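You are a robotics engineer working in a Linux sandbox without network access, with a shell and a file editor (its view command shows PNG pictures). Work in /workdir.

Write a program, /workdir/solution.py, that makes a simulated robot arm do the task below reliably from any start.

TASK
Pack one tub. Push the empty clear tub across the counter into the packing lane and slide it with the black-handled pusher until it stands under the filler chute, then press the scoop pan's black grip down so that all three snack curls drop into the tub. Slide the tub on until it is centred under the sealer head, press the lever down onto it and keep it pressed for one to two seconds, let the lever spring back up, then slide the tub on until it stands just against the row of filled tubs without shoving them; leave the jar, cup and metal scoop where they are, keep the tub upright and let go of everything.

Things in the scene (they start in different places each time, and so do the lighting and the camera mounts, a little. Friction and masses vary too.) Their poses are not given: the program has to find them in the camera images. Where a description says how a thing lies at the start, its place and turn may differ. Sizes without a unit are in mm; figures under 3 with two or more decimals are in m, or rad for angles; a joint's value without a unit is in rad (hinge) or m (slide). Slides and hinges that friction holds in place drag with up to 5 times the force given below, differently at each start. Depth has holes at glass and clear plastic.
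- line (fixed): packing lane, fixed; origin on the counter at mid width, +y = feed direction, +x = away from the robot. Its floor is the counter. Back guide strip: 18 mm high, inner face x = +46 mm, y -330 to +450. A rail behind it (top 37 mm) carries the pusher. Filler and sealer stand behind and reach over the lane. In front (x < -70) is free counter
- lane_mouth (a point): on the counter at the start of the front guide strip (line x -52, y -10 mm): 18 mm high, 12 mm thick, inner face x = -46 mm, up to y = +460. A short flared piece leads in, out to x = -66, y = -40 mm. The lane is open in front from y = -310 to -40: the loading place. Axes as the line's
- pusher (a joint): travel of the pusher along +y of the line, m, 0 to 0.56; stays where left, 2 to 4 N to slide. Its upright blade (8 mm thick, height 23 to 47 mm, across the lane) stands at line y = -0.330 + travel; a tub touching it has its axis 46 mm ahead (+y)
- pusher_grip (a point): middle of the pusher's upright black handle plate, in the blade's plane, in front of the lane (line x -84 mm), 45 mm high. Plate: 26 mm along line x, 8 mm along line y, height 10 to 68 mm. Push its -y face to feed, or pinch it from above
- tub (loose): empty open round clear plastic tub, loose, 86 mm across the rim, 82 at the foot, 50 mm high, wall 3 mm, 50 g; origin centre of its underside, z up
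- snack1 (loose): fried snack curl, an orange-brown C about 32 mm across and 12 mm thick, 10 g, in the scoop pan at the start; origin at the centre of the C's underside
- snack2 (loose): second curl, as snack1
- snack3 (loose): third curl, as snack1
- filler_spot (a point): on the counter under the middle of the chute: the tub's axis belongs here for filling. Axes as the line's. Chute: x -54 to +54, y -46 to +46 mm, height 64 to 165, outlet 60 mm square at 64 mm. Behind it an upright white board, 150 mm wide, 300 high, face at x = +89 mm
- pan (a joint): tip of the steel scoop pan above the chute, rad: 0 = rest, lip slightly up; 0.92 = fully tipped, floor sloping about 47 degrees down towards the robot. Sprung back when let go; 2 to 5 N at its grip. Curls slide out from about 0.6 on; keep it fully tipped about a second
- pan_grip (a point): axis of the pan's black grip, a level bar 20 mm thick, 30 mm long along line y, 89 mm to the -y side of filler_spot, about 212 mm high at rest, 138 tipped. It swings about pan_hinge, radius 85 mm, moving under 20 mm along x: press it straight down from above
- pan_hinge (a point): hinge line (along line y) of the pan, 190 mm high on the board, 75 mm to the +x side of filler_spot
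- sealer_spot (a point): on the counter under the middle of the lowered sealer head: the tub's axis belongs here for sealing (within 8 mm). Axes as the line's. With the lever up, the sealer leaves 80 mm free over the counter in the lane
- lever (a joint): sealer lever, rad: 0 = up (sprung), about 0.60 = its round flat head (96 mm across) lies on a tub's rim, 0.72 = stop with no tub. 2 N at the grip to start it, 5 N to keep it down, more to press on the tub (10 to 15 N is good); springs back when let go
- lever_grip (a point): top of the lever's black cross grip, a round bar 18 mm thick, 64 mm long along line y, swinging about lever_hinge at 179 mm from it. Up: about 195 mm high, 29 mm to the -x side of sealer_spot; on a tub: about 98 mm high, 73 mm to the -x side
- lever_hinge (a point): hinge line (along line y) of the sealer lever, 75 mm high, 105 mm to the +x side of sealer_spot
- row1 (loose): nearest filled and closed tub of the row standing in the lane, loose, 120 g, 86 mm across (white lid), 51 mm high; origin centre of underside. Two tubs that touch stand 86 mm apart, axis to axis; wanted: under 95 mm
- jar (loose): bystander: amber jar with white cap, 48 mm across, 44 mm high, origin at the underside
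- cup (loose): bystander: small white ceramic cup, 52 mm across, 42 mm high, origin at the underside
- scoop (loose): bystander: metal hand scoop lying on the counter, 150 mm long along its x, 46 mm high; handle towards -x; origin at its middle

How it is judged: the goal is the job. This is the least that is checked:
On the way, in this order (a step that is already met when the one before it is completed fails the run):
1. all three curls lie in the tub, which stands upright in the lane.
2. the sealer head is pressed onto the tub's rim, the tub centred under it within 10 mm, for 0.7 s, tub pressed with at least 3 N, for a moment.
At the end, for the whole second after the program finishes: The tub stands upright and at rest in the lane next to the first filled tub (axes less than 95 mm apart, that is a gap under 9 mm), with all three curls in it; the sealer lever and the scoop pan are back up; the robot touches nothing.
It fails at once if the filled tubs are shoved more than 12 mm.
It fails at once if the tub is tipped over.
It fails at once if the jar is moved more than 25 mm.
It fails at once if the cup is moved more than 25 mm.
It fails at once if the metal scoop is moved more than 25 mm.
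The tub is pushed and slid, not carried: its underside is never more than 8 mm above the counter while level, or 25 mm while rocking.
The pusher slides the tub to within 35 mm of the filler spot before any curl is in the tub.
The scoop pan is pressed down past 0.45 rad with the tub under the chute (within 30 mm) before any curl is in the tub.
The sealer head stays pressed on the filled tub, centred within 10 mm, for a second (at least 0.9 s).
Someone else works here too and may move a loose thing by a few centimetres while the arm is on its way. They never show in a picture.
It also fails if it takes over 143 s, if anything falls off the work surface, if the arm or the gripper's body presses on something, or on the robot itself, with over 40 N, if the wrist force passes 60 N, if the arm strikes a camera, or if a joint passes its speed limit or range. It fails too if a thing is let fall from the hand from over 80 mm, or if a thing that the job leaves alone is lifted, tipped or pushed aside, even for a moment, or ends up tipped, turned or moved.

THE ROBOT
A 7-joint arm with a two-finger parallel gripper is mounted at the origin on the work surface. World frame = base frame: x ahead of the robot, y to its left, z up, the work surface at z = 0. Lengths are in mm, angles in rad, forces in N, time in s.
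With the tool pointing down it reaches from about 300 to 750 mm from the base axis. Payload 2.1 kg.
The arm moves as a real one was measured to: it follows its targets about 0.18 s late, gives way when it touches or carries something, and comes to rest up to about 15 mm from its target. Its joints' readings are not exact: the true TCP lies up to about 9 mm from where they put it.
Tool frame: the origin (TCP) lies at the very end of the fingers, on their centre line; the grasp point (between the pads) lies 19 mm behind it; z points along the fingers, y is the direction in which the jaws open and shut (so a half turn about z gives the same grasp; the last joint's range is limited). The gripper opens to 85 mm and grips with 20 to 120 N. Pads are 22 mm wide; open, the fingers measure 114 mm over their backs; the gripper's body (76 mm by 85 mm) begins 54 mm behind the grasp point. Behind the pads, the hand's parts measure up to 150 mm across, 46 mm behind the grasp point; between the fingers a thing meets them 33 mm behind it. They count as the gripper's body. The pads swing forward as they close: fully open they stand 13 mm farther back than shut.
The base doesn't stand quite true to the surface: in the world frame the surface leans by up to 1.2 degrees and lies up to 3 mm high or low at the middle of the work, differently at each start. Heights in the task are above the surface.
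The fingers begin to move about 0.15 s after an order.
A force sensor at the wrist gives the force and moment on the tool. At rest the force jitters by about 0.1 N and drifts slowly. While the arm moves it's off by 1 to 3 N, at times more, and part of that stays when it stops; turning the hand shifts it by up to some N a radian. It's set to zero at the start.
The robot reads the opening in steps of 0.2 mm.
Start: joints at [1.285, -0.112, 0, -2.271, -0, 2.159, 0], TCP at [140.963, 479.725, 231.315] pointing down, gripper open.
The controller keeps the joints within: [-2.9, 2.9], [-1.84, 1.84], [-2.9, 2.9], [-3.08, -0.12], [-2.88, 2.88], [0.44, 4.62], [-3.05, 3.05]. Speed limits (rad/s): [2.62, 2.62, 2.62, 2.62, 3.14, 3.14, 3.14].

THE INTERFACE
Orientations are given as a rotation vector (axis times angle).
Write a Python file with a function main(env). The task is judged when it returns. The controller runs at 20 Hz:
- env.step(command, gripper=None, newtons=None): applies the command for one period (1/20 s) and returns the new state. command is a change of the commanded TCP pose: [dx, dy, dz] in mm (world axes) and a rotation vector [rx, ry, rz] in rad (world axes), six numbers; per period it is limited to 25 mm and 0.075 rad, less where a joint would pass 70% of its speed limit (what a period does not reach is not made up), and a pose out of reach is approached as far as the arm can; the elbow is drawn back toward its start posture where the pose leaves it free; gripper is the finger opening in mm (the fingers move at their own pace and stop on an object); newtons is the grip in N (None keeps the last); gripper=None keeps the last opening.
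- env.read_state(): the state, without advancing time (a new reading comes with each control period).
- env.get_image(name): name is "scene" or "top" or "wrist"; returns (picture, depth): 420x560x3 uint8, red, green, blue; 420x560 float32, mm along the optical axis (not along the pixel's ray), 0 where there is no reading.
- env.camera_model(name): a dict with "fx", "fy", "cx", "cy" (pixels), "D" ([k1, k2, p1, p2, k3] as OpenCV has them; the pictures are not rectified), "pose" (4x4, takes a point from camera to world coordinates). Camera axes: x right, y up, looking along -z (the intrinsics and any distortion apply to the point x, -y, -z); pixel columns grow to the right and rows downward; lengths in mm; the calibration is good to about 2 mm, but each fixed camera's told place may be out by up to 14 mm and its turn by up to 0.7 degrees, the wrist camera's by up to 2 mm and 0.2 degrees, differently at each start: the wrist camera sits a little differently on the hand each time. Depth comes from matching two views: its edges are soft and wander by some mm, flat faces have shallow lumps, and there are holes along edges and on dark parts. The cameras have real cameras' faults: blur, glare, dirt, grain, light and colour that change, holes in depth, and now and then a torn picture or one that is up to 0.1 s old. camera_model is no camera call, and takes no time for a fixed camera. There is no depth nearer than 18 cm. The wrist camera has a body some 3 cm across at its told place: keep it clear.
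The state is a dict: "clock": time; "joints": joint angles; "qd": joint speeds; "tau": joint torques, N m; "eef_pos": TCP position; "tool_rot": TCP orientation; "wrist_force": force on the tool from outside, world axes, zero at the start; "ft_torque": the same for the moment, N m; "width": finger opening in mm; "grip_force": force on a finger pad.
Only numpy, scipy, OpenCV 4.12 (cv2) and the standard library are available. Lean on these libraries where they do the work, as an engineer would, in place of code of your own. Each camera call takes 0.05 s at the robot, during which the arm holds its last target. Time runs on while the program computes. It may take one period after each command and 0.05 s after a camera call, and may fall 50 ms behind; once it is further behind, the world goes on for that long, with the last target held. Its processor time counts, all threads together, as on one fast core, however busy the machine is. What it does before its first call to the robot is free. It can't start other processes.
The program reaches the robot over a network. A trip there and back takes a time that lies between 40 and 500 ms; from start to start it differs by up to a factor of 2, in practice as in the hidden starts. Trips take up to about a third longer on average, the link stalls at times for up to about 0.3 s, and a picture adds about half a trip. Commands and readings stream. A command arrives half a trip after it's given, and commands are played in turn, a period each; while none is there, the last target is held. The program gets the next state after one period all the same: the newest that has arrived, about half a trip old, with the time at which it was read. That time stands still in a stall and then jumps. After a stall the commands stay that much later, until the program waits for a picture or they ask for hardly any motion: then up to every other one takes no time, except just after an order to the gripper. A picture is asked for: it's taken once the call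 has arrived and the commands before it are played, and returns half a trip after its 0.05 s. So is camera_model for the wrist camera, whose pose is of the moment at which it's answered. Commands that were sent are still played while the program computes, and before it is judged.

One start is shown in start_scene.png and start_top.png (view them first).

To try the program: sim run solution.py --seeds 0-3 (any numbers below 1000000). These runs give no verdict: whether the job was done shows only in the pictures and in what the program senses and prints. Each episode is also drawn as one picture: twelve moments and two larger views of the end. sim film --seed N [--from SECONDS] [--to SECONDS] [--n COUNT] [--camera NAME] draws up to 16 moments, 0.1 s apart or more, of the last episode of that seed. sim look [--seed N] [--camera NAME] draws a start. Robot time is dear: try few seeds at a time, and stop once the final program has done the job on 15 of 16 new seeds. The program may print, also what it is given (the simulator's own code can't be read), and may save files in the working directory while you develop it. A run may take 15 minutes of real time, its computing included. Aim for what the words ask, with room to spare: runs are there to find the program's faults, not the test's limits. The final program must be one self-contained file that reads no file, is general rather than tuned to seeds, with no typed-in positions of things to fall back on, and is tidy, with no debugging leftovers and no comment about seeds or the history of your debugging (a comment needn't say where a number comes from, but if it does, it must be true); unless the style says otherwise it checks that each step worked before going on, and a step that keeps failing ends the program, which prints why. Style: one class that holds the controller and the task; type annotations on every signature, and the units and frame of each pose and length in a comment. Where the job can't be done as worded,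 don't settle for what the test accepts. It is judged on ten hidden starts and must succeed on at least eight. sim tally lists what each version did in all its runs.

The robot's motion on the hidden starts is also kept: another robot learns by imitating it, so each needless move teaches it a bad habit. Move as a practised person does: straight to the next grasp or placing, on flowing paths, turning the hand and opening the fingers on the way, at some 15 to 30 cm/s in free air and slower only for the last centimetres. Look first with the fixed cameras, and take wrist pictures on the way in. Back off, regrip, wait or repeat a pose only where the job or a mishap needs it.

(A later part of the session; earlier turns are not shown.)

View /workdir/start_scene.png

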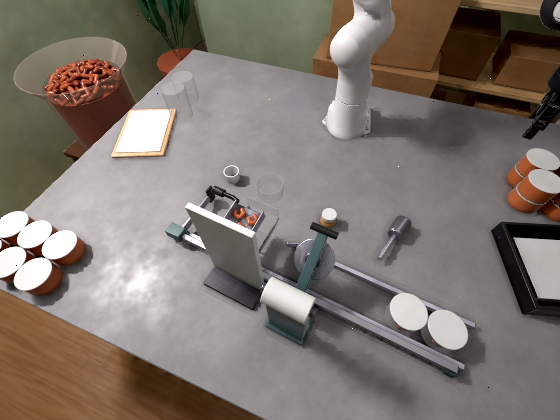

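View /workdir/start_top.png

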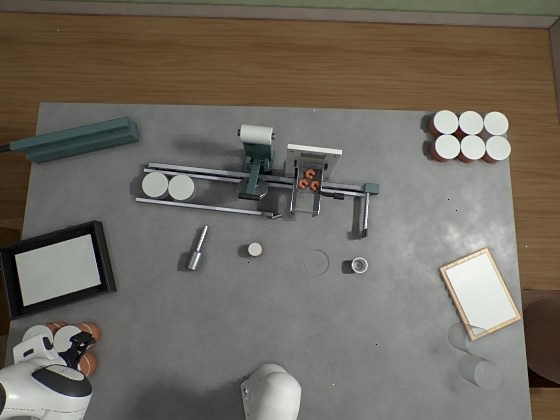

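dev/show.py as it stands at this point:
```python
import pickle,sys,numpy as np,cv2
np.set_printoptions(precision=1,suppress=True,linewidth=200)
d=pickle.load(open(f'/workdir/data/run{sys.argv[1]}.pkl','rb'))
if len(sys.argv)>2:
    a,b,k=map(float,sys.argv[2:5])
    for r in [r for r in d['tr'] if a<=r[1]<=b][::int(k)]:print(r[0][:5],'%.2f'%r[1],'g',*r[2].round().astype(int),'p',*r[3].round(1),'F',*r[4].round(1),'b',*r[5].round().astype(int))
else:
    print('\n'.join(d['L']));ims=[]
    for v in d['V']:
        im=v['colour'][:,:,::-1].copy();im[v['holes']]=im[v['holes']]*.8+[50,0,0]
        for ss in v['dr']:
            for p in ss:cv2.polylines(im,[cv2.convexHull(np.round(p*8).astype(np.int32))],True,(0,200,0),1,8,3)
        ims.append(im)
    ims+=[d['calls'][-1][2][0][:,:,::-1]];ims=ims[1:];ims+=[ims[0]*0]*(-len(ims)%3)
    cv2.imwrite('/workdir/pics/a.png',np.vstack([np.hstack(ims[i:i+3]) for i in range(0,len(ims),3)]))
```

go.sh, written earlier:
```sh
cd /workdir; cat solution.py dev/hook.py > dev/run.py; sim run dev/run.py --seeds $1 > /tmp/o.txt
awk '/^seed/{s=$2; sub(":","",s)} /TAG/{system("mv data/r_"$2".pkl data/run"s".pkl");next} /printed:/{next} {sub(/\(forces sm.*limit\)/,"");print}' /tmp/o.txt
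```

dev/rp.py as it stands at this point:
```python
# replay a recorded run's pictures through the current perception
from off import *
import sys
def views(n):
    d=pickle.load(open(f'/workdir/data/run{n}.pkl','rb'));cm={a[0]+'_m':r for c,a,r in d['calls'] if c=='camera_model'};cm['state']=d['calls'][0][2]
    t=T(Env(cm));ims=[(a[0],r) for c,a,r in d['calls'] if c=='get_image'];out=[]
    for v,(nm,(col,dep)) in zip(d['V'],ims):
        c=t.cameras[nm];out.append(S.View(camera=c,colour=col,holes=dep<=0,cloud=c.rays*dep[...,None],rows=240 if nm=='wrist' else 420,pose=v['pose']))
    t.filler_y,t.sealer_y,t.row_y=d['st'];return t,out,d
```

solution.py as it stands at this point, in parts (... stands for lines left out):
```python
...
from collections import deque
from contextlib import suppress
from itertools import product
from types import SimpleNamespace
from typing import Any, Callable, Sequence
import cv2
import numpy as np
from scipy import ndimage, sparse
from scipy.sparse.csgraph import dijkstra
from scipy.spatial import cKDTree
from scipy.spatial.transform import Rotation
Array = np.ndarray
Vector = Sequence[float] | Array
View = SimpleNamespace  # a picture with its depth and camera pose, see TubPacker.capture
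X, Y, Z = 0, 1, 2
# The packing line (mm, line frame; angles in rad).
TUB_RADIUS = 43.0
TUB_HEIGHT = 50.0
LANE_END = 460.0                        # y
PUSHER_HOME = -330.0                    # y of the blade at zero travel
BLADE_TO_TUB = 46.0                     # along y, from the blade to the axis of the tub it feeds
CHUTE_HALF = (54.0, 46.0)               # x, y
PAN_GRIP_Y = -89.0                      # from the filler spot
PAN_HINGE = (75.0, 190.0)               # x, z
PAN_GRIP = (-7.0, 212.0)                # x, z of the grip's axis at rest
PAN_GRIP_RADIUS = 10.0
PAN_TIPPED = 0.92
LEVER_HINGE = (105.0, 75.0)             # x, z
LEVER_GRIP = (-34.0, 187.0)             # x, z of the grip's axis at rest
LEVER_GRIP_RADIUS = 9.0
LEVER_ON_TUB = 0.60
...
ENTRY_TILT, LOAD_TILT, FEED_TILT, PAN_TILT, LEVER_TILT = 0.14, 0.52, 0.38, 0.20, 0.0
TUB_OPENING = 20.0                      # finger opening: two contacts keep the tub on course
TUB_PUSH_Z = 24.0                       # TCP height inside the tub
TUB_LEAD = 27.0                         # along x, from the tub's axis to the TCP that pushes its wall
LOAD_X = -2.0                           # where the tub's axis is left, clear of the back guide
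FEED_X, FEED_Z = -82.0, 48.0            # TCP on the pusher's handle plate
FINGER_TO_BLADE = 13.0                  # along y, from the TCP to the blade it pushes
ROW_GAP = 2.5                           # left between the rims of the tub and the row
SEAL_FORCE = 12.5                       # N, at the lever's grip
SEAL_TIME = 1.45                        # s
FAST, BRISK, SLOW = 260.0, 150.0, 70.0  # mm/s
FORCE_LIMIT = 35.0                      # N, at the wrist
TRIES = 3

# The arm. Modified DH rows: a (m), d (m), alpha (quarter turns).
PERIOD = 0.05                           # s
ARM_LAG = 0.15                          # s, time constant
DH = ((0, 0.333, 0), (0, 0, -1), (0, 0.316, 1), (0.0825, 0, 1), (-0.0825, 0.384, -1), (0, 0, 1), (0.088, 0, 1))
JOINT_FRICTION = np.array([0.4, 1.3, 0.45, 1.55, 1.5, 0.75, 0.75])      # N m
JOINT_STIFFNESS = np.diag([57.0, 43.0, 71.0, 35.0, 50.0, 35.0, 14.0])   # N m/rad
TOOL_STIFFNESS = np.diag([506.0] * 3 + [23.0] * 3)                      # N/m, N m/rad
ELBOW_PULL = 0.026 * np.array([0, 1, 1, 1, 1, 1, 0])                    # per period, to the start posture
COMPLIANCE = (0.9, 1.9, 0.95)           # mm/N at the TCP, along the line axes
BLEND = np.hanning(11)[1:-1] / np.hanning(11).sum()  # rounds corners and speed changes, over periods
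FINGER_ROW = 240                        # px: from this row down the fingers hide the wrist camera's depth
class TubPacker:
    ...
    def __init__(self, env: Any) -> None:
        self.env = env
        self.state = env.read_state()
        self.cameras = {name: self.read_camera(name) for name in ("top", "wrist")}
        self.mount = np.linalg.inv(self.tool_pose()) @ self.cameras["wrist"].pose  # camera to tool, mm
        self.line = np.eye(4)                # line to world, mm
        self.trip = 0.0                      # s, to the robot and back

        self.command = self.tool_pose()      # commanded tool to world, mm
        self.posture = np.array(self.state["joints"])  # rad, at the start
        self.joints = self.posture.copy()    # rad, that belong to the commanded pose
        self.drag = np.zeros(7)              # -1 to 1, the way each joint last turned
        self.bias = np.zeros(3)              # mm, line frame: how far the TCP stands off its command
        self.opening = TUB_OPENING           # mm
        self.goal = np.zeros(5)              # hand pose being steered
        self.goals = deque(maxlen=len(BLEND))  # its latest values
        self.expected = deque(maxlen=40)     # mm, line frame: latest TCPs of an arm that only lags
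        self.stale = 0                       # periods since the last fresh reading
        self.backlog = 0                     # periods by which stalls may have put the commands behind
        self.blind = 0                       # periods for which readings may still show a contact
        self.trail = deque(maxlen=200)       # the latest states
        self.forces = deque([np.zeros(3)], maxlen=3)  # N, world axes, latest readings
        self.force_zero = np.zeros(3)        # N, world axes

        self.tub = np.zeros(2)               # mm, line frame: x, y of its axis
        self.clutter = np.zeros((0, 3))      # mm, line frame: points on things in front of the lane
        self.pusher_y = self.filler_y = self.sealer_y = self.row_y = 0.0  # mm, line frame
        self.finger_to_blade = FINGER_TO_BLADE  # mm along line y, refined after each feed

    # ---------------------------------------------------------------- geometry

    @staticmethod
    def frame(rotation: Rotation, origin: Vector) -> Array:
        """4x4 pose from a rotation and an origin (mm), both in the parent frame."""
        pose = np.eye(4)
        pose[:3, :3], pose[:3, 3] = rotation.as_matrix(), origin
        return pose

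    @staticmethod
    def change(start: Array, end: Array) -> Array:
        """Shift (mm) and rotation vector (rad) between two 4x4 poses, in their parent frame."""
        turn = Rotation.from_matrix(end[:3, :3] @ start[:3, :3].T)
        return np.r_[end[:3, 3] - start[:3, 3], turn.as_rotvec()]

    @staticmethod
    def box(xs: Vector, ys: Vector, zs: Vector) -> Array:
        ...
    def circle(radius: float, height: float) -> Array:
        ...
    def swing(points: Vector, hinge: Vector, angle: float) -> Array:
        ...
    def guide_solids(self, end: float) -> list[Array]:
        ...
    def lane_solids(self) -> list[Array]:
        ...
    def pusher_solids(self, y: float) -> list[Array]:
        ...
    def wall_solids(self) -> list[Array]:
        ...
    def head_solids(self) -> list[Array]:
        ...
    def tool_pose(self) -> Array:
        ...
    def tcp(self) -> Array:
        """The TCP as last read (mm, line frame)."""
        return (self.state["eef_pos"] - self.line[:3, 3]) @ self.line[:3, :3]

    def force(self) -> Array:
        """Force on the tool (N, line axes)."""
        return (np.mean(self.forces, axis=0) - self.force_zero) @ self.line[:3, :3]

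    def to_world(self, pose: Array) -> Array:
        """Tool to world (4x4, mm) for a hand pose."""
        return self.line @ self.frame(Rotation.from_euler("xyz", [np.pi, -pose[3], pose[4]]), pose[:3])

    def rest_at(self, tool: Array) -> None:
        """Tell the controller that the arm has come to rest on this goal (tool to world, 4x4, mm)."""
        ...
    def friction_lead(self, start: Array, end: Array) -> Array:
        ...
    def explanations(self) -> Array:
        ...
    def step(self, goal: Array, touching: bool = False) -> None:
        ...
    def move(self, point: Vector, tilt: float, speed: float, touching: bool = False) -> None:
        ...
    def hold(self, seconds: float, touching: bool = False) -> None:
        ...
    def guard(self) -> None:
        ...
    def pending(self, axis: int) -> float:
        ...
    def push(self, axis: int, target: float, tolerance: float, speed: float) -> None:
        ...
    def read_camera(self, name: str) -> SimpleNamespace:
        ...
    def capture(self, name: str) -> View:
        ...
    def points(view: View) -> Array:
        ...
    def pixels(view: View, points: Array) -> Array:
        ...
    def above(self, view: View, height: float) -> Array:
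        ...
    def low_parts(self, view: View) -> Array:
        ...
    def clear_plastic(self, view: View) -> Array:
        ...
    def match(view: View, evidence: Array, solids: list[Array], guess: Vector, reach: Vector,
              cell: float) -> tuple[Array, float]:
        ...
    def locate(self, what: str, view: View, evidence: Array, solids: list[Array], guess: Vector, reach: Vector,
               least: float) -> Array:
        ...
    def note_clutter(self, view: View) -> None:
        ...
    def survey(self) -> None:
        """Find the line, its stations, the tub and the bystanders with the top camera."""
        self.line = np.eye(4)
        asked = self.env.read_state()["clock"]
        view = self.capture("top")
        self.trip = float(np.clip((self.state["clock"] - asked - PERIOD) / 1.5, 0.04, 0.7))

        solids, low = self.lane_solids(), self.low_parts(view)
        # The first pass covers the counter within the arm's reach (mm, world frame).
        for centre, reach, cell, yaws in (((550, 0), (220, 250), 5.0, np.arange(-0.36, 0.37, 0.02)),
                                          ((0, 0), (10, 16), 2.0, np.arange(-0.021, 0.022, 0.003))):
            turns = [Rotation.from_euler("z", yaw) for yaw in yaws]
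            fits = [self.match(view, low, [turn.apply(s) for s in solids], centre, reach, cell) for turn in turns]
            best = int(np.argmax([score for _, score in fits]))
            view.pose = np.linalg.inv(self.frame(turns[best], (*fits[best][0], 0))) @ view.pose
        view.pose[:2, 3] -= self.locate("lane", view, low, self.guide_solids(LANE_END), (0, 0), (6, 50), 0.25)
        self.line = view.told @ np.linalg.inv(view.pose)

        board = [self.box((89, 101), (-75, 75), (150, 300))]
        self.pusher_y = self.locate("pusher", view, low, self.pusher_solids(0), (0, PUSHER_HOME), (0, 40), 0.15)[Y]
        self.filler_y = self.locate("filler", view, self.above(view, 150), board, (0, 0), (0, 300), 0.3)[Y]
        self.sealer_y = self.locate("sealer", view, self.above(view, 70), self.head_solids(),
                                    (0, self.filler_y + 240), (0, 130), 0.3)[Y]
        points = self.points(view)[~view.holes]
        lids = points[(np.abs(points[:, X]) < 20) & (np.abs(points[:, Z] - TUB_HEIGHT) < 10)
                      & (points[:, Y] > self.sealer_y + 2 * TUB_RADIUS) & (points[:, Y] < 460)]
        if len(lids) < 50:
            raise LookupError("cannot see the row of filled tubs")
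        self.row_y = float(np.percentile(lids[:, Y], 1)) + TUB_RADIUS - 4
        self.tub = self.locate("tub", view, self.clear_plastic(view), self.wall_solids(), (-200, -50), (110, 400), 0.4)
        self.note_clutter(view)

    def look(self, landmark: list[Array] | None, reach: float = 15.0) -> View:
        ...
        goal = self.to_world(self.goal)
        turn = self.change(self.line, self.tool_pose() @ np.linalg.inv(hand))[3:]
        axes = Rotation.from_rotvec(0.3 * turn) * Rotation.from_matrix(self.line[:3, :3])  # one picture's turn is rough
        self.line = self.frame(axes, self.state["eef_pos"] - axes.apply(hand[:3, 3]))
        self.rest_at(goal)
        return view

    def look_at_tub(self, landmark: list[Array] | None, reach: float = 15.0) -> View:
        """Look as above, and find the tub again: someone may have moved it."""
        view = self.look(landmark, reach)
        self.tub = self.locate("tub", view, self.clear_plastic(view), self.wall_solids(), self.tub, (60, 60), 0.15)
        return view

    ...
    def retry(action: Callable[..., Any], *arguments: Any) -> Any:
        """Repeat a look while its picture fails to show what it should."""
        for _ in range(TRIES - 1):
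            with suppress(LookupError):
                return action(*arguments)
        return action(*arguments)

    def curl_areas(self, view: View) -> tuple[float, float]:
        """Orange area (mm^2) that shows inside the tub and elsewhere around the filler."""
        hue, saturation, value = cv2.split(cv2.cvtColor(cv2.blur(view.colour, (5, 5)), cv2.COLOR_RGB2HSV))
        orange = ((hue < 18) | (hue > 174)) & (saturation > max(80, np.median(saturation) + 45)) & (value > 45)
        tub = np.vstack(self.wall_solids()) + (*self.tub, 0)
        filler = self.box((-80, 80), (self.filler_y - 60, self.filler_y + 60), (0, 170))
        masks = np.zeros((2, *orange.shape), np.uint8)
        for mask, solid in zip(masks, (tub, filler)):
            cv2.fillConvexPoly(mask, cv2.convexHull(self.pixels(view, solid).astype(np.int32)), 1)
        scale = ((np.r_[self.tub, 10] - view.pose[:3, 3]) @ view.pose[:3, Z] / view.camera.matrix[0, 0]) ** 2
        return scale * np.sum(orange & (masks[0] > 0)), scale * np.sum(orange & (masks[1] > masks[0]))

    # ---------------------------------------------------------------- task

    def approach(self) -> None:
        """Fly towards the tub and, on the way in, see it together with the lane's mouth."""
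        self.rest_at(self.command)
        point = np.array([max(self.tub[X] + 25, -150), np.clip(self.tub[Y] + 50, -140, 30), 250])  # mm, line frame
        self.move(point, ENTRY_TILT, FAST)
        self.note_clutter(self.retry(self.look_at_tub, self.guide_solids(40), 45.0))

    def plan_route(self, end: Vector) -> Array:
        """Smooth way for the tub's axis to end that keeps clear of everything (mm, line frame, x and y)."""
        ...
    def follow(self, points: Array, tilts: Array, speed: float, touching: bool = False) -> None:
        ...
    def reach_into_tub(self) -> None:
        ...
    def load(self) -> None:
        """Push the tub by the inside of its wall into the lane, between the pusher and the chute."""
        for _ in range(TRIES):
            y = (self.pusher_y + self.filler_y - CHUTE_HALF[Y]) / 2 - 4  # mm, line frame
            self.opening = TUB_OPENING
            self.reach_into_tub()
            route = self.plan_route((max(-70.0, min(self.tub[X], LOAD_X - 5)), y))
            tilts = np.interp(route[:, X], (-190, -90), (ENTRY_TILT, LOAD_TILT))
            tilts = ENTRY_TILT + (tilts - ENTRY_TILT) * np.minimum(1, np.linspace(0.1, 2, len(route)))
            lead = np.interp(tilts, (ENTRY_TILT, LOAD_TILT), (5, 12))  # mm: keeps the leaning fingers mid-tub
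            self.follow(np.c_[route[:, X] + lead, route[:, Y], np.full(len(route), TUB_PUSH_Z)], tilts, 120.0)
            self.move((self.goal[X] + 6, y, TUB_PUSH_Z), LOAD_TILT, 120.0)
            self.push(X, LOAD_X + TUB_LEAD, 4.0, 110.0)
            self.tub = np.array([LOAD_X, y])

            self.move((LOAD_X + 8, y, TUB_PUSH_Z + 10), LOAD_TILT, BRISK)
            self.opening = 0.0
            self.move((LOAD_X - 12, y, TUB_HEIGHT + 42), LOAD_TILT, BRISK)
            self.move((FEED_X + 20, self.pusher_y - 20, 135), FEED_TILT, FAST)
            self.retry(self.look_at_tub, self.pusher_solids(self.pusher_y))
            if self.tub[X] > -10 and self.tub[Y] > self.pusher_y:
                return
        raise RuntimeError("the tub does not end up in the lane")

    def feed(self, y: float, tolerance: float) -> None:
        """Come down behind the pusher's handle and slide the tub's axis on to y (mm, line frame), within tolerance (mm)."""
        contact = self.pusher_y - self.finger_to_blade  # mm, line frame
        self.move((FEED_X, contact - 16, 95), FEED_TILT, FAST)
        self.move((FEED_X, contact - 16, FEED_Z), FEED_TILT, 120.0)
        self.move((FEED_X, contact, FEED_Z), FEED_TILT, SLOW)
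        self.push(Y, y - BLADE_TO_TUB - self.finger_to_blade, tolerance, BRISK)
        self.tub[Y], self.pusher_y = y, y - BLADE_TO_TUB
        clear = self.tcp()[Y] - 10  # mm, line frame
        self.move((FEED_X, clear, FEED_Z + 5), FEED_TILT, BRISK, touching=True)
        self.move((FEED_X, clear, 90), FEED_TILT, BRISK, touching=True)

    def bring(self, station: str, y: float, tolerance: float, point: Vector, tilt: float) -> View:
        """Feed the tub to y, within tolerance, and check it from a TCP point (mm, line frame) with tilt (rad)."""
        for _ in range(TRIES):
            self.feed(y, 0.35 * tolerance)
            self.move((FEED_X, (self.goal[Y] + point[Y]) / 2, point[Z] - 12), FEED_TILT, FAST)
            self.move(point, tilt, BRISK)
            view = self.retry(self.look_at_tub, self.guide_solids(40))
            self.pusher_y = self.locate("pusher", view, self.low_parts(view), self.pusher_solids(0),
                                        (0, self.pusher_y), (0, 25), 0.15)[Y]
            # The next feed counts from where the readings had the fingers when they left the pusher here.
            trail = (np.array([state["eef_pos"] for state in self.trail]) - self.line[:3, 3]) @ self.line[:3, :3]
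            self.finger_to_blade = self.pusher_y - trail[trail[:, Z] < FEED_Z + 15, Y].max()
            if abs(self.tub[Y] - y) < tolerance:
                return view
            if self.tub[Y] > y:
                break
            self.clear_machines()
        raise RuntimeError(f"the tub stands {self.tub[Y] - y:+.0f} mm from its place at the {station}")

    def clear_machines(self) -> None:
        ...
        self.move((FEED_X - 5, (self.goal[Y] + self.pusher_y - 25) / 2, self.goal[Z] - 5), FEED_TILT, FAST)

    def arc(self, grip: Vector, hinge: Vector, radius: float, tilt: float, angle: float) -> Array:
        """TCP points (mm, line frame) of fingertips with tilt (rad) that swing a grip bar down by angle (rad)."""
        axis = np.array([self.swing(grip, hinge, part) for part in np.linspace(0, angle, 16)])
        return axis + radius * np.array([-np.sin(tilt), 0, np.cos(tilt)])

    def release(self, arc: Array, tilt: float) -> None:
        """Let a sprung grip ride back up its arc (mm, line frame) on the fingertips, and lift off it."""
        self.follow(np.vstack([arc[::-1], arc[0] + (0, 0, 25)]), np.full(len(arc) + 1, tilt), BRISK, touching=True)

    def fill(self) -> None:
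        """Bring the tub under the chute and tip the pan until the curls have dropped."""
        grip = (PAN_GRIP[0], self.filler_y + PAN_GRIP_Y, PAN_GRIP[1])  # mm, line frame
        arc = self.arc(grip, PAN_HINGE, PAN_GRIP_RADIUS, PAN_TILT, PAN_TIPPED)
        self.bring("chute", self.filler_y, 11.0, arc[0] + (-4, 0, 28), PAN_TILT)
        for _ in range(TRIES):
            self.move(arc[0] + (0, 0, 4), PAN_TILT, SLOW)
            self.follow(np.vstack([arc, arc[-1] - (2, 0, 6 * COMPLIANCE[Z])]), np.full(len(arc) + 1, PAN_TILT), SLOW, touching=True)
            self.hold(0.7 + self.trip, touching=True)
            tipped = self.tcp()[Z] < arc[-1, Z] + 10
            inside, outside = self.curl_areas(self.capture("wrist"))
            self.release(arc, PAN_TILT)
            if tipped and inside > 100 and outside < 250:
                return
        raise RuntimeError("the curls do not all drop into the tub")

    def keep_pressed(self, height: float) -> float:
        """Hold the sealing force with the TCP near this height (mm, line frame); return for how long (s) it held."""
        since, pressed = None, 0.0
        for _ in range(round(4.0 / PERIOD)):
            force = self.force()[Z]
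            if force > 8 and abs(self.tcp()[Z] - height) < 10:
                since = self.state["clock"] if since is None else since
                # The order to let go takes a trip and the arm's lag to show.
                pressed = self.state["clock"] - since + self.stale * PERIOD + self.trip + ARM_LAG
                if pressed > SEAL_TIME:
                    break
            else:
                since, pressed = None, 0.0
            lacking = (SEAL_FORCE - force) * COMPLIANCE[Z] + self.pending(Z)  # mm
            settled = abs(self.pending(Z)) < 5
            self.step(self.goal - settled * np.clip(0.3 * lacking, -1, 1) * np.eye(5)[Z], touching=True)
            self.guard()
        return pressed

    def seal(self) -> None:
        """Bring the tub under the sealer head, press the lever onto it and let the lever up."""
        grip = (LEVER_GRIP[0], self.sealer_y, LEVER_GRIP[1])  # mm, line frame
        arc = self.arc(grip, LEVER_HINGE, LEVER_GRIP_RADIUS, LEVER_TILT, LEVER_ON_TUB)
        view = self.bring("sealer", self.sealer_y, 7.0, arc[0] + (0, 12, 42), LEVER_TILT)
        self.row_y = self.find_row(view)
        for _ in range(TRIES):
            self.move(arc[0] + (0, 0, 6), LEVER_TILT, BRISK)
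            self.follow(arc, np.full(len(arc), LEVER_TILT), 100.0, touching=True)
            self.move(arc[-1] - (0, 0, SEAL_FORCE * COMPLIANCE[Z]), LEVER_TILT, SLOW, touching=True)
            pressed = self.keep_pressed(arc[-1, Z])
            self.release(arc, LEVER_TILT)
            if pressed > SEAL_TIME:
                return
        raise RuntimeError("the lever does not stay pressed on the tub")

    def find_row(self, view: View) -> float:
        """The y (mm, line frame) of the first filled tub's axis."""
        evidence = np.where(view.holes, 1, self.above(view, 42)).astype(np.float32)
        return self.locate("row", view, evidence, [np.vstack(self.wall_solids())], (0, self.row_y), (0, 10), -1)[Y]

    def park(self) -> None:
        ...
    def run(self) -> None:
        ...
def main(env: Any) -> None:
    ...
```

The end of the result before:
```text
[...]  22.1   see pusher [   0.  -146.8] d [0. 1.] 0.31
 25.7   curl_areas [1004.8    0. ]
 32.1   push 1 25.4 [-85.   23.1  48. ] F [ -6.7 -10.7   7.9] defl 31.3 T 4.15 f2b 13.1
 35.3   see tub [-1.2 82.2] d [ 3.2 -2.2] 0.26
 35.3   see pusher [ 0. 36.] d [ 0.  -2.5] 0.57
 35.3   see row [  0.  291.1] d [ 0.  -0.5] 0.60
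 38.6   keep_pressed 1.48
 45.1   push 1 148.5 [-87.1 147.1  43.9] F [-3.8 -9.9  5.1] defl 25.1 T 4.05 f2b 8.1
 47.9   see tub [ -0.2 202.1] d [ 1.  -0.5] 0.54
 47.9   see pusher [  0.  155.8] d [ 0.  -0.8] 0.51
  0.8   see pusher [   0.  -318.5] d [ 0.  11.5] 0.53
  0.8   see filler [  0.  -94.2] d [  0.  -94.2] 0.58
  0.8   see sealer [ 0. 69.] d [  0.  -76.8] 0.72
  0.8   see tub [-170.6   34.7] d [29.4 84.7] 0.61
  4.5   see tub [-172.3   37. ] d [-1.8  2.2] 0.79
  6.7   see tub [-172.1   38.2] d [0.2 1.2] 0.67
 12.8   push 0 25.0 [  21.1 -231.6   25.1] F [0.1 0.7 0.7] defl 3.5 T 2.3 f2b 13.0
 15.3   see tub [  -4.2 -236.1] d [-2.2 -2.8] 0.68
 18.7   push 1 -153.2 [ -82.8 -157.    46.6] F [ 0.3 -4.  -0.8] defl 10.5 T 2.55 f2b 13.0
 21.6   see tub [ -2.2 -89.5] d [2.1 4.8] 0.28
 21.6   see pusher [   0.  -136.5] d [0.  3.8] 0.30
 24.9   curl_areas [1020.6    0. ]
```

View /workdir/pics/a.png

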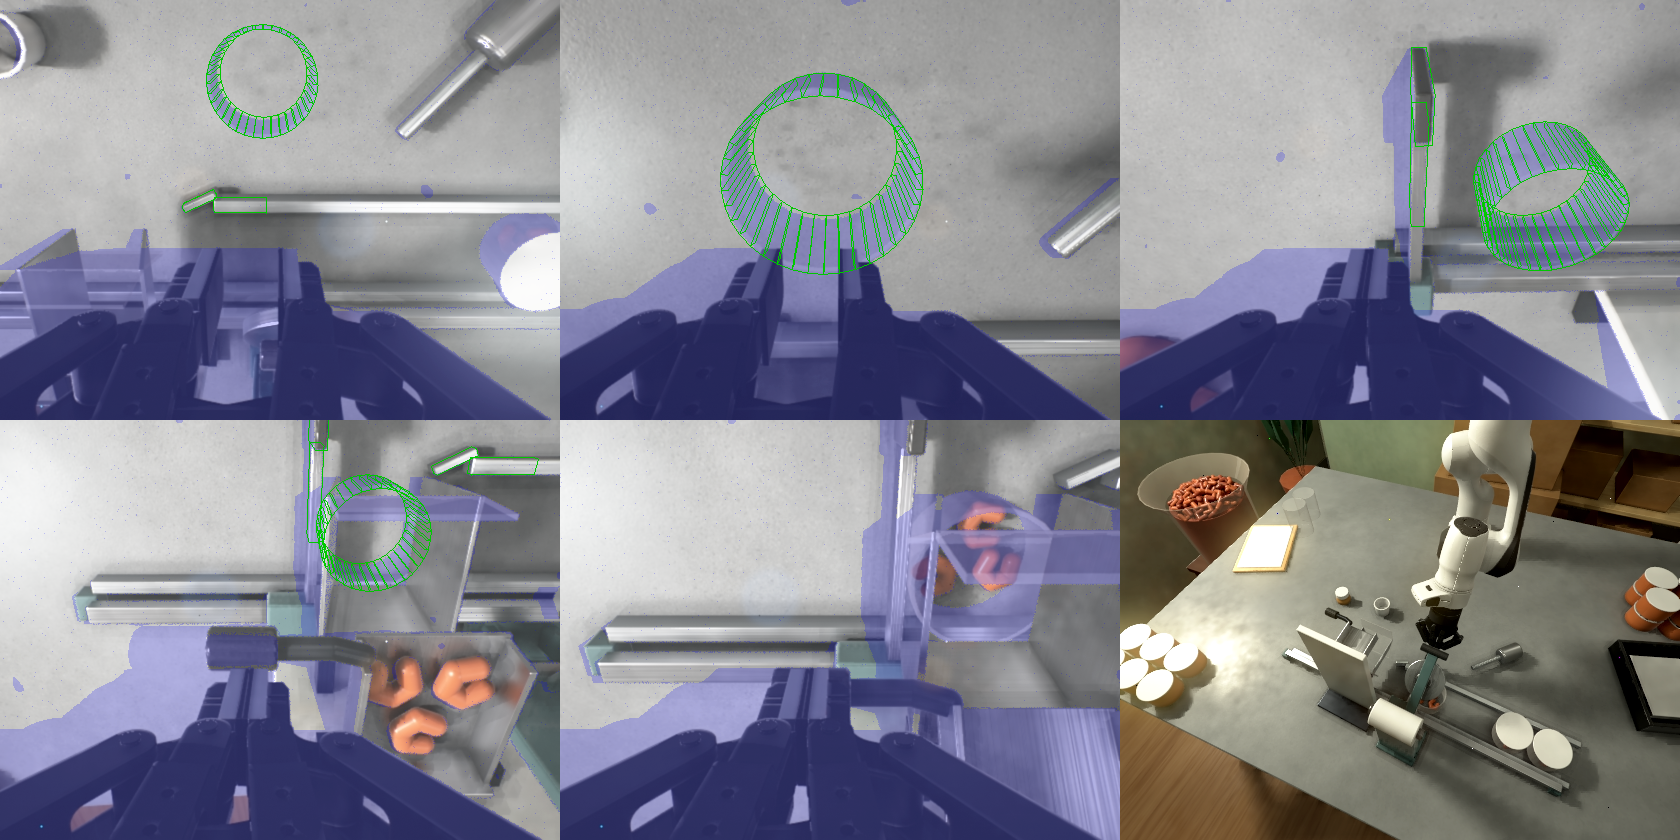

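```bash
cd /workdir; python3 dev/show.py 2 24 29 3; echo; python3 dev/show.py 3 27.4 33.5 6; echo; python3 dev/show.py 3 36 42.5 3
```

```text
look 24.02 g 4 -183 142 p -2.2 -181.0 146.1 F -3.6 0.6 4.7 b 0 1 0
look 24.12 g 4 -183 142 p -2.2 -181.0 146.1 F -6.0 1.6 7.5 b 0 1 0
relea 24.94 g 1 -183 155 p -2.1 -181.0 146.1 F -5.9 1.8 7.9 b 0 1 0
relea 25.06 g -8 -183 175 p -2.1 -181.0 146.1 F -6.1 1.9 8.1 b 0 1 0
relea 25.25 g -12 -183 196 p -2.1 -181.0 146.1 F -6.2 1.9 8.0 b 0 1 0
relea 25.44 g -10 -183 218 p -2.1 -181.0 146.1 F -6.0 2.0 8.0 b 0 1 0
relea 25.59 g -9 -183 240 p -2.1 -181.0 146.4 F -5.9 1.9 6.6 b 0 1 0
clear 25.70 g -35 -180 245 p -2.5 -181.0 147.3 F -3.7 1.2 2.5 b 0 1 0
clear 25.86 g -74 -174 243 p -5.1 -182.1 157.2 F -3.1 0.8 1.0 b 0 1 0
feed 26.01 g -86 -164 217 p -8.5 -183.4 177.9 F -2.4 0.6 0.9 b 0 1 0
feed 26.18 g -85 -152 181 p -9.2 -183.8 205.9 F -0.1 0.2 0.8 b 0 1 0
feed 26.30 g -84 -140 144 p -8.6 -184.9 224.9 F 0.5 -0.4 0.3 b 0 1 0
feed 26.37 g -82 -128 107 p -9.5 -185.4 232.7 F 0.5 -0.2 -0.9 b 0 1 0
feed 26.63 g -82 -124 83 p -30.2 -181.3 245.0 F 1.9 -0.7 0.3 b 0 1 0
feed 26.79 g -82 -124 66 p -59.6 -173.7 232.5 F -0.3 -0.9 0.7 b 0 1 0
feed 26.92 g -82 -124 48 p -76.3 -163.5 209.2 F -1.3 -0.9 -0.3 b 0 1 0
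feed 27.07 g -82 -114 48 p -85.4 -148.6 171.2 F -1.0 0.2 -1.0 b 0 1 0
feed 27.24 g -82 -100 48 p -86.6 -133.9 130.4 F 0.1 -0.1 -1.4 b 0 1 0
feed 27.38 g -82 -78 48 p -86.5 -125.6 99.2 F -0.1 0.2 -1.5 b 0 1 0
feed 27.51 g -82 -55 48 p -88.2 -121.9 77.2 F -0.3 -0.1 -1.4 b 0 1 0
feed 27.68 g -82 -33 48 p -87.9 -122.2 62.7 F -13.6 1.8 19.9 b 0 1 0
feed 27.83 g -82 -10 48 p -87.9 -122.0 63.1 F -11.1 -0.6 13.8 b 0 1 0
feed 27.97 g -82 12 48 p -88.0 -121.1 63.2 F -9.7 -4.9 12.5 b 0 1 0
feed 28.12 g -82 32 48 p -87.9 -111.9 63.2 F -10.2 -6.4 13.5 b 0 1 0
feed 28.24 g -82 45 48 p -87.9 -94.8 63.3 F -10.5 -6.4 14.1 b 0 1 0
feed 28.41 g -82 52 48 p -88.1 -66.5 63.6 F -10.6 -5.9 14.7 b 0 1 0
feed 28.57 g -82 56 48 p -88.2 -38.8 63.7 F -11.6 -5.5 15.9 b 0 1 0
feed 28.74 g -82 58 48 p -88.7 -12.6 64.1 F -9.6 -5.5 13.9 b 0 1 0
feed 28.88 g -82 59 48 p -88.9 7.9 64.2 F -10.1 -5.1 15.1 b 0 1 0

feed 27.40 g -82 -176 83 p -14.7 -193.8 242.5 F 1.4 -0.0 -0.4 b 0 0 0
feed 27.70 g -82 -176 48 p -62.1 -187.0 231.2 F 0.1 -1.3 0.3 b 0 0 0
feed 28.00 g -82 -152 48 p -86.9 -176.1 163.0 F 0.0 -0.3 -1.2 b 0 0 0
feed 28.29 g -82 -107 48 p -90.3 -173.2 90.8 F 0.1 -0.9 -1.9 b 0 0 0
feed 28.59 g -82 -62 48 p -87.4 -171.5 53.0 F 0.7 -0.4 -1.4 b 0 0 0
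feed 28.89 g -82 -17 48 p -84.6 -159.6 45.2 F -1.3 -5.8 -4.8 b 0 0 0
feed 29.19 g -82 23 48 p -84.4 -145.3 46.4 F -1.3 -12.0 -2.3 b 0 0 0
feed 29.48 g -82 38 48 p -84.2 -102.9 46.9 F -2.4 -11.6 0.3 b 0 0 0
feed 29.80 g -82 43 48 p -84.2 -53.0 47.5 F -2.8 -11.5 0.7 b 0 0 0
feed 30.10 g -82 45 48 p -84.3 -12.4 47.9 F -3.6 -11.2 3.5 b 0 0 0
feed 30.38 g -82 45 48 p -84.4 7.4 48.0 F -5.8 -10.8 6.1 b 0 0 0
feed 30.65 g -82 46 48 p -84.5 12.6 48.1 F -6.0 -10.7 6.7 b 0 0 0
feed 31.00 g -82 51 48 p -84.7 14.9 48.0 F -5.6 -10.8 6.5 b 0 0 0
feed 31.29 g -82 53 48 p -84.8 15.6 48.0 F -5.7 -10.7 6.5 b 0 0 0
feed 31.60 g -82 54 48 p -84.9 16.6 48.0 F -5.8 -10.8 6.7 b 0 0 0
feed 31.88 g -82 54 48 p -84.9 20.5 47.9 F -6.4 -10.9 7.3 b 0 0 0
feed 32.19 g -82 41 50 p -85.0 24.2 48.0 F -7.0 -10.7 8.2 b 0 0 0
feed 32.49 g -82 13 68 p -85.1 25.8 47.9 F -7.2 -10.9 8.3 b 0 0 0
feed 32.79 g -82 24 127 p -85.1 26.0 47.9 F -7.3 -10.9 8.3 b 0 0 0
feed 33.01 g -82 47 201 p -85.1 25.9 48.1 F -4.3 -7.5 3.8 b 0 0 0
feed 33.39 g -61 73 231 p -82.4 11.4 58.0 F 0.2 -1.0 -1.1 b 0 0 0

look 36.02 g -59 84 155 p -32.5 94.9 228.7 F 0.7 0.7 -0.3 b 0 -1 0
look 36.15 g -64 84 141 p -32.0 92.5 225.0 F 0.8 1.1 0.3 b 0 -1 0
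look 36.28 g -68 84 127 p -32.6 87.9 214.8 F 0.9 1.0 0.3 b 0 -1 0
look 36.48 g -71 84 113 p -35.9 81.9 193.0 F 0.7 0.3 1.4 b 0 -1 0
look 36.63 g -73 84 98 p -45.3 82.2 180.6 F -2.7 -1.3 4.7 b 0 -1 0
look 36.75 g -73 84 86 p -50.9 82.4 172.3 F -3.8 -0.9 5.9 b 0 -1 0
look 36.88 g -73 84 86 p -57.1 82.7 162.1 F -3.5 -1.2 5.3 b 0 -1 0
look 37.08 g -73 84 86 p -64.2 83.1 148.4 F -2.3 -1.0 4.9 b 0 -1 0
look 37.23 g -73 84 86 p -69.3 83.4 136.2 F -2.3 0.2 4.9 b 0 -1 0
look 37.27 g -73 84 86 p -70.6 83.5 132.4 F -2.4 0.5 4.9 b 0 -1 0
look 37.48 g -73 84 86 p -76.5 84.0 111.8 F -2.5 0.6 5.7 b 0 -1 0
look 37.68 g -73 84 86 p -79.4 84.4 95.5 F -3.3 0.7 5.1 b 0 -1 0
look 37.83 g -73 84 86 p -79.4 84.5 94.2 F -7.9 -0.4 14.6 b 0 -1 0
look 37.98 g -73 84 87 p -79.4 84.5 94.1 F -6.4 0.3 11.6 b 0 -1 0
look 38.06 g -73 84 88 p -79.4 84.5 94.1 F -6.7 0.1 12.1 b 0 -1 0
look 38.28 g -73 84 87 p -79.4 84.5 94.1 F -6.7 -0.0 12.6 b 0 -1 0
look 38.42 g -73 84 87 p -79.4 84.5 94.1 F -6.8 -0.1 12.6 b 0 -1 0
look 38.58 g -73 84 86 p -79.4 84.5 94.1 F -6.6 -0.1 12.7 b 0 -1 0
relea 38.73 g -73 84 102 p -79.4 84.5 94.1 F -6.6 -0.2 12.3 b 0 -1 0
relea 38.88 g -69 84 124 p -79.4 84.5 94.2 F -6.3 -0.2 11.0 b 0 -1 0
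relea 39.03 g -63 84 146 p -79.4 84.5 94.2 F -6.3 -0.3 10.3 b 0 -1 0
relea 39.17 g -53 84 166 p -79.4 84.5 94.1 F -6.2 -0.5 10.8 b 0 -1 0
relea 39.25 g -42 84 186 p -79.4 84.5 94.1 F -6.2 -0.5 11.1 b 0 -1 0
relea 39.48 g -34 84 206 p -79.4 84.5 94.4 F -4.8 -0.7 7.6 b 0 -1 0
clear 39.62 g -41 80 220 p -78.6 84.4 99.3 F -3.0 -0.5 3.9 b 0 -1 0
clear 39.71 g -60 66 218 p -76.9 84.2 108.5 F -3.6 -0.8 3.5 b 0 -1 0
clear 39.92 g -80 52 217 p -67.0 83.4 141.4 F -2.0 -1.6 3.4 b 0 -1 0
feed 39.99 g -86 41 192 p -61.4 83.0 154.0 F -0.1 -1.5 3.1 b 0 -1 0
feed 40.21 g -84 30 156 p -43.9 83.0 184.4 F 1.5 -0.7 1.4 b 0 -1 0
feed 40.33 g -83 19 119 p -37.4 83.9 197.8 F 1.7 0.9 0.5 b 0 -1 0
feed 40.49 g -82 12 89 p -33.6 83.8 211.3 F 1.8 1.1 -0.3 b 0 -1 0
feed 40.66 g -82 12 72 p -35.0 73.5 217.9 F 1.7 0.9 0.6 b 0 -1 0
feed 40.80 g -82 12 54 p -49.2 58.7 215.4 F 1.0 0.7 0.8 b 0 -1 0
feed 40.92 g -82 18 48 p -65.6 47.4 205.2 F 0.1 0.7 1.6 b 0 -1 0
feed 41.08 g -82 28 48 p -83.3 35.4 174.1 F -0.8 0.4 0.6 b 1 -1 0
feed 41.19 g -82 50 48 p -88.1 29.0 150.2 F -0.0 0.4 0.5 b 1 -1 0
feed 41.39 g -82 73 48 p -88.8 17.5 105.7 F 0.7 -0.2 -0.0 b 1 -1 0
feed 41.54 g -82 95 48 p -90.0 14.4 78.1 F -0.1 -0.0 -0.9 b 1 -1 0
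feed 41.69 g -82 117 48 p -88.5 13.7 59.6 F 0.4 0.3 -0.6 b 1 -1 0
feed 41.82 g -82 131 48 p -87.5 15.0 49.0 F 0.6 -0.3 -0.8 b 1 -1 0
feed 41.98 g -82 138 48 p -86.4 23.0 42.5 F 0.7 -0.2 -0.5 b 1 -1 0
feed 42.10 g -82 142 48 p -85.8 29.9 42.3 F -2.1 -5.3 1.3 b 1 -1 0
feed 42.33 g -82 151 48 p -86.2 40.0 42.6 F -1.8 -11.1 1.2 b 1 -1 0
feed 42.47 g -82 158 48 p -86.3 59.5 42.9 F -2.4 -11.0 2.0 b 1 -1 0
```

```bash
cd /workdir; (cat dev/ed.py; cat <<'E'
rep("self.trail = deque(maxlen=200)       # the latest states","self.trail = []                      # states read since the last feed or release began")
rep('''    def to_world(''','''    def trail_in_line(self) -> tuple[Array, Array]:
        """TCP points (mm, line frame) and forces (N, line axes) along the trail."""
        points = np.array([state["eef_pos"] for state in self.trail]) - self.line[:3, 3]
        forces = np.array([state["wrist_force"] for state in self.trail]) - self.force_zero
        return points @ self.line[:3, :3], forces @ self.line[:3, :3]

    def to_world(''')
rep('''        contact = self.pusher_y - self.finger_to_blade  # mm, line frame
        self.move((FEED_X, contact - 16, 95), FEED_TILT, FAST)
        self.move((FEED_X, contact - 16, FEED_Z), FEED_TILT, 120.0)
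        self.move((FEED_X, contact, FEED_Z), FEED_TILT, SLOW)
''','''        self.trail.clear()
        self.move((FEED_X, self.goal[Y], FEED_Z), FEED_TILT, STEADY)
        self.move((FEED_X, self.pusher_y - self.finger_to_blade, FEED_Z), FEED_TILT, SLOW)
''')
rep('''    def feed(''','''    def head_for_pusher(self) -> None:
        """Come to just above and behind the pusher's handle, swinging out in front of the machines."""
        behind = self.pusher_y - self.finger_to_blade - 16  # mm, line frame
        if self.goal[Z] > CHUTE_TOP:
            self.move((FEED_X - 5, (self.goal[Y] + behind) / 2, self.goal[Z] - 5), FEED_TILT, FAST)
        self.move((FEED_X, behind, 95), FEED_TILT, FAST)

    def feed(''')
rep("PAN_GRIP_Y = ","CHUTE_TOP = 165.0\nPAN_GRIP_Y = ")
rep("PAN_GRIP = (-7.0,","PAN_GRIP = (-9.0,")
between("            trail = (np.array","    def arc(",'''            trail, _ = self.trail_in_line()
            spacing = self.pusher_y - trail[trail[:, Z] < FEED_Z + 15, Y].max()
            self.finger_to_blade = float(np.clip(spacing, FINGER_TO_BLADE - 12, FINGER_TO_BLADE + 12))
            if abs(self.tub[X]) > 13 or self.tub[Y] > y + tolerance:
                break
            if self.tub[Y] > y - tolerance:
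                return view
            self.head_for_pusher()
        raise RuntimeError(f"the tub stands {np.linalg.norm(self.tub - (0, y)):.0f} mm off its place at the {station}")

''')
between("        axis = np.array([self.swing","    def release",'''        angles = np.linspace(0, angle, 16)
        # The bar rolls under the fingertips as it swings; it passes their middle half way down.
        rolled = radius * np.c_[angle / 2 - angles, np.zeros(len(angles)), np.ones(len(angles))]
        return np.array([self.swing(grip, hinge, part) for part in angles]) + Rotation.from_euler("y", -tilt).apply(rolled)

''')
rep('''lift off it."""
''','''lift off it."""
        self.trail.clear()
''')
rep("(2, 0, 6 * COMPLIANCE[Z])","(-2, 0, 7 * COMPLIANCE[Z])")
rep('''                # The order to let go takes a trip and the arm's lag to show.
                pressed = self.state["clock"] - since + self.stale * PERIOD + self.trip + ARM_LAG
''','''                # The order to let go has to cross the link and unload the arm first.
                to_come = 1.25 * self.trip + max(self.stale, self.backlog / 2) * PERIOD + 2 * ARM_LAG  # s
                pressed = self.state["clock"] - since + to_come
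''')
rep("SEAL_TIME = 1.45 ","SEAL_TIME = 1.5  ")
rep("FAST, BRISK, SLOW = 260.0, 150.0, 70.0  # mm/s","FAST, BRISK, STEADY, SLOW = 250.0, 150.0, 115.0, 70.0  # mm/s")
s=s.replace(", 120.0)",", STEADY)").replace(", 110.0)",", STEADY)").replace(", 100.0, touch",", STEADY, touch")
between("    def find_row","def main(",'''    def check_lever_rose(self) -> None:
        """Confirm that the lever pushed the fingers all the way up; if the force leaves doubt, go back and look."""
        points, forces = self.trail_in_line()
        rising = (points[:, Z] > 125) & (np.maximum.accumulate(points[:, Z]) < 175)
        if rising.any() and forces[rising, Z].mean() > 1.0:
            return
        self.move((FEED_X, self.sealer_y, 250), FEED_TILT, FAST)
        self.find_raised_head(self.retry(self.look, self.guide_solids(40)))
        self.head_for_pusher()

    def find_raised_head(self, view: View) -> None:
        """Raise LookupError unless the view shows the sealer head up."""
        self.locate("sealer head back up", view, self.above(view, 80), self.head_solids(), (0, self.sealer_y), (4, 4), 0.1)

    def find_row(self, view: View) -> None:
        """Find the first filled tub again, if enough of it is in view."""
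        evidence = np.where(view.holes, 1, self.above(view, 42)).astype(np.float32)
        with suppress(LookupError):
            self.row_y = self.locate("row", view, evidence, [np.vstack(self.wall_solids())], (0, self.row_y), (3, 35), 0.15)[Y]

    def park(self) -> None:
        """Slide the tub up to the row, and check the finished job from above."""
        for _ in range(TRIES):
            y = self.row_y - 2 * TUB_RADIUS - ROW_GAP  # mm, line frame
            view = self.bring("row", y, 4.5, (FEED_X + 10, min(y - 70, 130), 240), FEED_TILT)
            self.find_row(view)
            if self.row_y - self.tub[Y] < 2 * TUB_RADIUS + 6.5:
                break
            self.head_for_pusher()
        else:
            raise RuntimeError("a gap stays between the tub and the row")
        self.find_raised_head(view)
        if self.curl_areas(view)[0] < 300:
            raise RuntimeError("the curls do not show in the parked tub")
        view = self.capture("top")
        view.pose = self.top_pose
        self.locate("scoop pan back up", view, self.above(view, 175), [self.box((0, 40), (-35, 35), (195, 205))],
                    (0, self.filler_y), (4, 4), 0.2)

    def run(self) -> None:
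        """Do the whole job."""
        self.retry(self.survey)
        self.rest_at(self.command)
        self.approach(60.0)
        self.load()
        self.head_for_pusher()
        self.fill()
        self.head_for_pusher()
        self.seal()
        self.head_for_pusher()
        self.check_lever_rose()
        self.park()


''')
rep("self.row_y = self.find_row(view)","self.find_row(view)")
rep("        self.line = view.told @ np.linalg.inv(view.pose)\n","        self.line, self.top_pose = view.told @ np.linalg.inv(view.pose), view.pose\n")
rep("        self.trip = 0.0 ","        self.top_pose = np.eye(4)            # top camera to line, mm\n        self.trip = 0.0 ")
between("    def look_at_tub","    @staticmethod\n    def retry",'''    def look_at_tub(self, landmark: list[Array] | None, reach: float = 15.0, strayed: float = 60.0) -> View:
        """Look as above, and find the tub again, up to strayed (mm) from where it should be: someone may have moved it."""
        view = self.look(landmark, reach)
        self.tub = self.locate("tub", view, self.clear_plastic(view), self.wall_solids(), self.tub, (strayed, strayed), 0.18)
        return view

''')
rep('''    def approach(self) -> None:
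        """Fly towards the tub and, on the way in, see it together with the lane's mouth."""
        self.rest_at(self.command)
''','''    def approach(self, strayed: float) -> None:
        """Fly towards the tub and, on the way in, see the lane's mouth and the tub, up to strayed (mm) from its place."""
''')
rep("self.guide_solids(40), 45.0))","self.guide_solids(40), 45.0, strayed))")
rep('''            self.retry(self.look_at_tub, self.pusher_solids(self.pusher_y))
''','''            try:
                self.retry(self.look_at_tub, self.pusher_solids(self.pusher_y))
            except LookupError:  # the tub stayed behind somewhere on the way
                self.tub = route[len(route) // 3]
                self.move((FEED_X - 50, self.goal[Y], 200), ENTRY_TILT, FAST)
                self.approach(130.0)
''')
open('solution.py','w').write(s)
E
) | python3 -
cat > dev/sum.py <<'E'
import pickle,sys,re,numpy as np
np.set_printoptions(precision=1,suppress=True,linewidth=200)
for n in range(int(sys.argv[1]),int(sys.argv[2])+1):
    d=pickle.load(open(f'/workdir/data/run{n}.pkl','rb'));o=[]
    for l in d['L'][5:]:
        w=l.replace('[',' ').replace(']',' ').split()
        if w[1]=='see' and w[2]=='tub':o.append(f't({w[6]},{w[7]}){w[8][1:]}');ty=float(w[4])
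        elif w[1]=='see' and w[2]=='row':o.append(f'row({w[7]}){w[8][1:]}');ry=float(w[4])
        elif w[1]=='see' and w[2] in('sealer','scoop'):o.append(w[3]+w[-1][1:])
        elif w[1]=='push':o.append(f'| P{w[9]}N/{w[12]}mm/{w[14]}s/f{w[16]}' if w[2]=='1' else f'| X{w[14]}s')
        elif w[1]!='see':o.append(' '.join(w[1:]).replace('curl_areas','c').replace('keep_pressed','k'))
    tr=d['tr'];P=np.array([r[3] for r in tr]);F=np.array([r[4] for r in tr]);T=np.array([r[1] for r in tr])
    k=(P[:,2]>80)&(P[:,2]<108)&(F[:,2]>6.8)&(abs(P[:,1]-d['st'][1])<15);p=(P[:,2]>130)&(P[:,2]<175)&(P[:,0]>-25)&(abs(P[:,1]-d['st'][0]+89)<15)
    print(n,' '.join(o))
    if d['res']=='OK':print('    gap %.1f seal %.2fs %.1fN z%.0f pan z%.0f %.1fN lane-min %.2f'%(ry-ty-86,np.ptp(T[k]),np.median(F[k,2]),np.median(P[k,2]),P[p,2].min(),F[p,2].max(),min(float(l.split()[-1]) for l in d['L'] if 'see lane' in l)))
E
bash dev/go.sh 0-2; bash dev/go.sh 4-6; python3 dev/sum.py 0 6
```

```text
seed 0: ran (38.31 s, 0.21 s of it while the program computed)
  peaks : {'wrist_N': 35.57, 'joint_speed': 0.7}
    FAIL RuntimeError('the hand is blocked (35 N)') T 36.3 trip 0.29
seed 1: ran (64.14 s, 0.56 s of it while the program computed)
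  peaks : {'wrist_N': 15.64, 'joint_speed': 0.49}
    OK T 61.7 trip 0.44
seed 2: ran (55.8 s, 0.21 s of it while the program computed)
  peaks : {'wrist_N': 16.78, 'joint_speed': 0.51}
    OK T 53.7 trip 0.38
seed 0 drawn, picture: /workdir/pics/film_22_0.png
seed 1 drawn, picture: /workdir/pics/film_22_1.png
seed 2 drawn, picture: /workdir/pics/film_22_2.png
3 run
seed 4: ran (46.52 s, 0.17 s of it while the program computed)
  peaks : {'wrist_N': 24.73, 'joint_speed': 0.56}
    OK T 44.5 trip 0.25
seed 5: ran (52.49 s, 0.18 s of it while the program computed)
  peaks : {'wrist_N': 20.53, 'joint_speed': 0.55}
    OK T 50.4 trip 0.35
seed 6: ran (48.94 s, 0.28 s of it while the program computed)
  peaks : {'wrist_N': 13.32, 'joint_speed': 0.66}
    OK T 46.6 trip 0.41
seed 4 drawn, picture: /workdir/pics/film_25_4.png
seed 5 drawn, picture: /workdir/pics/film_25_5.png
seed 6 drawn, picture: /workdir/pics/film_25_6.png
3 run
0 t(-0.2,0.7).55 t(2.5,-0.2).65 | X2.25s t(-6.,-3.4).69 | P-2.N/11.4mm/3.3s/f13.0 t(6.1,5.8).25 c 700.7 0. | P-3.9N/14.1mm/3.65s/f13.8 t(-0.5,0.2).36 row(-2.9).47
1 t(-1.8,-0.2).81 t(1.6,-1.).63 | X2.2s t(-3.5,-0.5).68 | P-11.6N/25.8mm/3.05s/f13.0 t(3.3,-1.6).28 c 415.5 0. | P-10.1N/27.9mm/4.2s/f11.1 t(0.5,-2.).26 row(-5.2).53 k 1.52 | P-9.5N/25.2mm/4.45s/f8.6 t(0.8,-1.).53 row(3.4).57 | P-10.4N/24.5mm/7.15s/f10.7 t(0.2,1.6).52 row(-0.9).55 head.52 c 1176.5 0. pan.48
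    gap 0.0 seal 2.58s 8.8N z94 pan z145 9.6N lane-min 0.57
2 t(-1.8,2.2).78 t(0.2,1.3).67 | X2.25s t(-2.2,-3.).68 | P-3.8N/9.3mm/2.55s/f13.0 t(2.2,3.4).28 c 1139.3 0. | P-4.7N/11.6mm/2.95s/f13.7 t(6.2,-0.5).29 row(-1.4).52 k 1.53 | P-3.9N/10.3mm/4.0s/f10.4 t(0.8,-0.6).51 row(3.4).58 | P-3.9N/10.5mm/3.6s/f14.1 t(0.4,1.8).50 row(-0.3).55 head.53 c 657.1 0. pan.50
    gap 0.4 seal 1.54s 10.5N z95 pan z146 10.1N lane-min 0.57
3 t(0.2,1.8).71 t(1.8,3.3).64 | X2.3s t(-2.9,-4.6).68 | P-11.3N/24.7mm/2.8s/f13.0 t(0.5,2.).31 c 1004.8 0. | P-10.7N/31.3mm/4.15s/f13.1 t(3.2,-2.2).26 row(-0.5).60 k 1.48 | P-9.9N/25.1mm/4.05s/f8.1 t(1.,-0.5).54
    gap 3.0 seal 1.74s 11.8N z94 pan z145 8.1N lane-min 0.58
4 t(-0.2,5.8).59 t(3.5,1.2).65 | X2.1s t(-6.2,-7.5).68 | P-7.2N/21.4mm/3.0s/f13.0 t(11.8,7.).25 c 1256.3 0. | P-8.4N/21.6mm/3.55s/f12.2 t(0.8,-2.2).27 row(3.5).62 k 1.5 | P-7.6N/18.9mm/3.5s/f8.3 t(0.4,1.).53 row(2.3).55 head.51 c 1743.7 0. pan.46
    gap 3.9 seal 1.53s 13.7N z99 pan z148 11.5N lane-min 0.57
5 t(0.2,0.8).81 t(1.3,1.2).65 | X2.05s t(-6.2,-2.8).68 | P-3.4N/8.9mm/2.35s/f13.0 t(-4.8,3.5).40 c 741.5 0. | P-4.4N/10.6mm/2.8s/f12.6 t(12.5,-0.8).29 row(-6.7).47 k 1.51 | P-3.6N/9.1mm/3.55s/f10.5 t(0.6,-0.8).54 row(6.8).58 | P-4.N/9.7mm/2.45s/f13.6 t(0.2,2.).50 row(-1.5).54 head.52 c 1492.1 0. pan.43
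    gap -1.0 seal 1.48s 11.4N z97 pan z147 11.7N lane-min 0.55
6 t(0.5,2.5).82 t(1.2,3.7).65 | X2.25s t(1.2,-5.2).68 | P-6.6N/15.5mm/2.75s/f13.0 t(-2.8,5.9).30 c 1023.7 0. | P-6.9N/17.4mm/3.35s/f13.3 t(5.,-2.8).27 row(1.5).48 k 1.55 | P-6.4N/12.6mm/2.65s/f10.2 t(0.,1.2).52 row(0.5).54 head.44 c 1467.5 0. pan.49
    gap 1.7 seal 1.59s 9.0N z95 pan z146 9.6N lane-min 0.58
```

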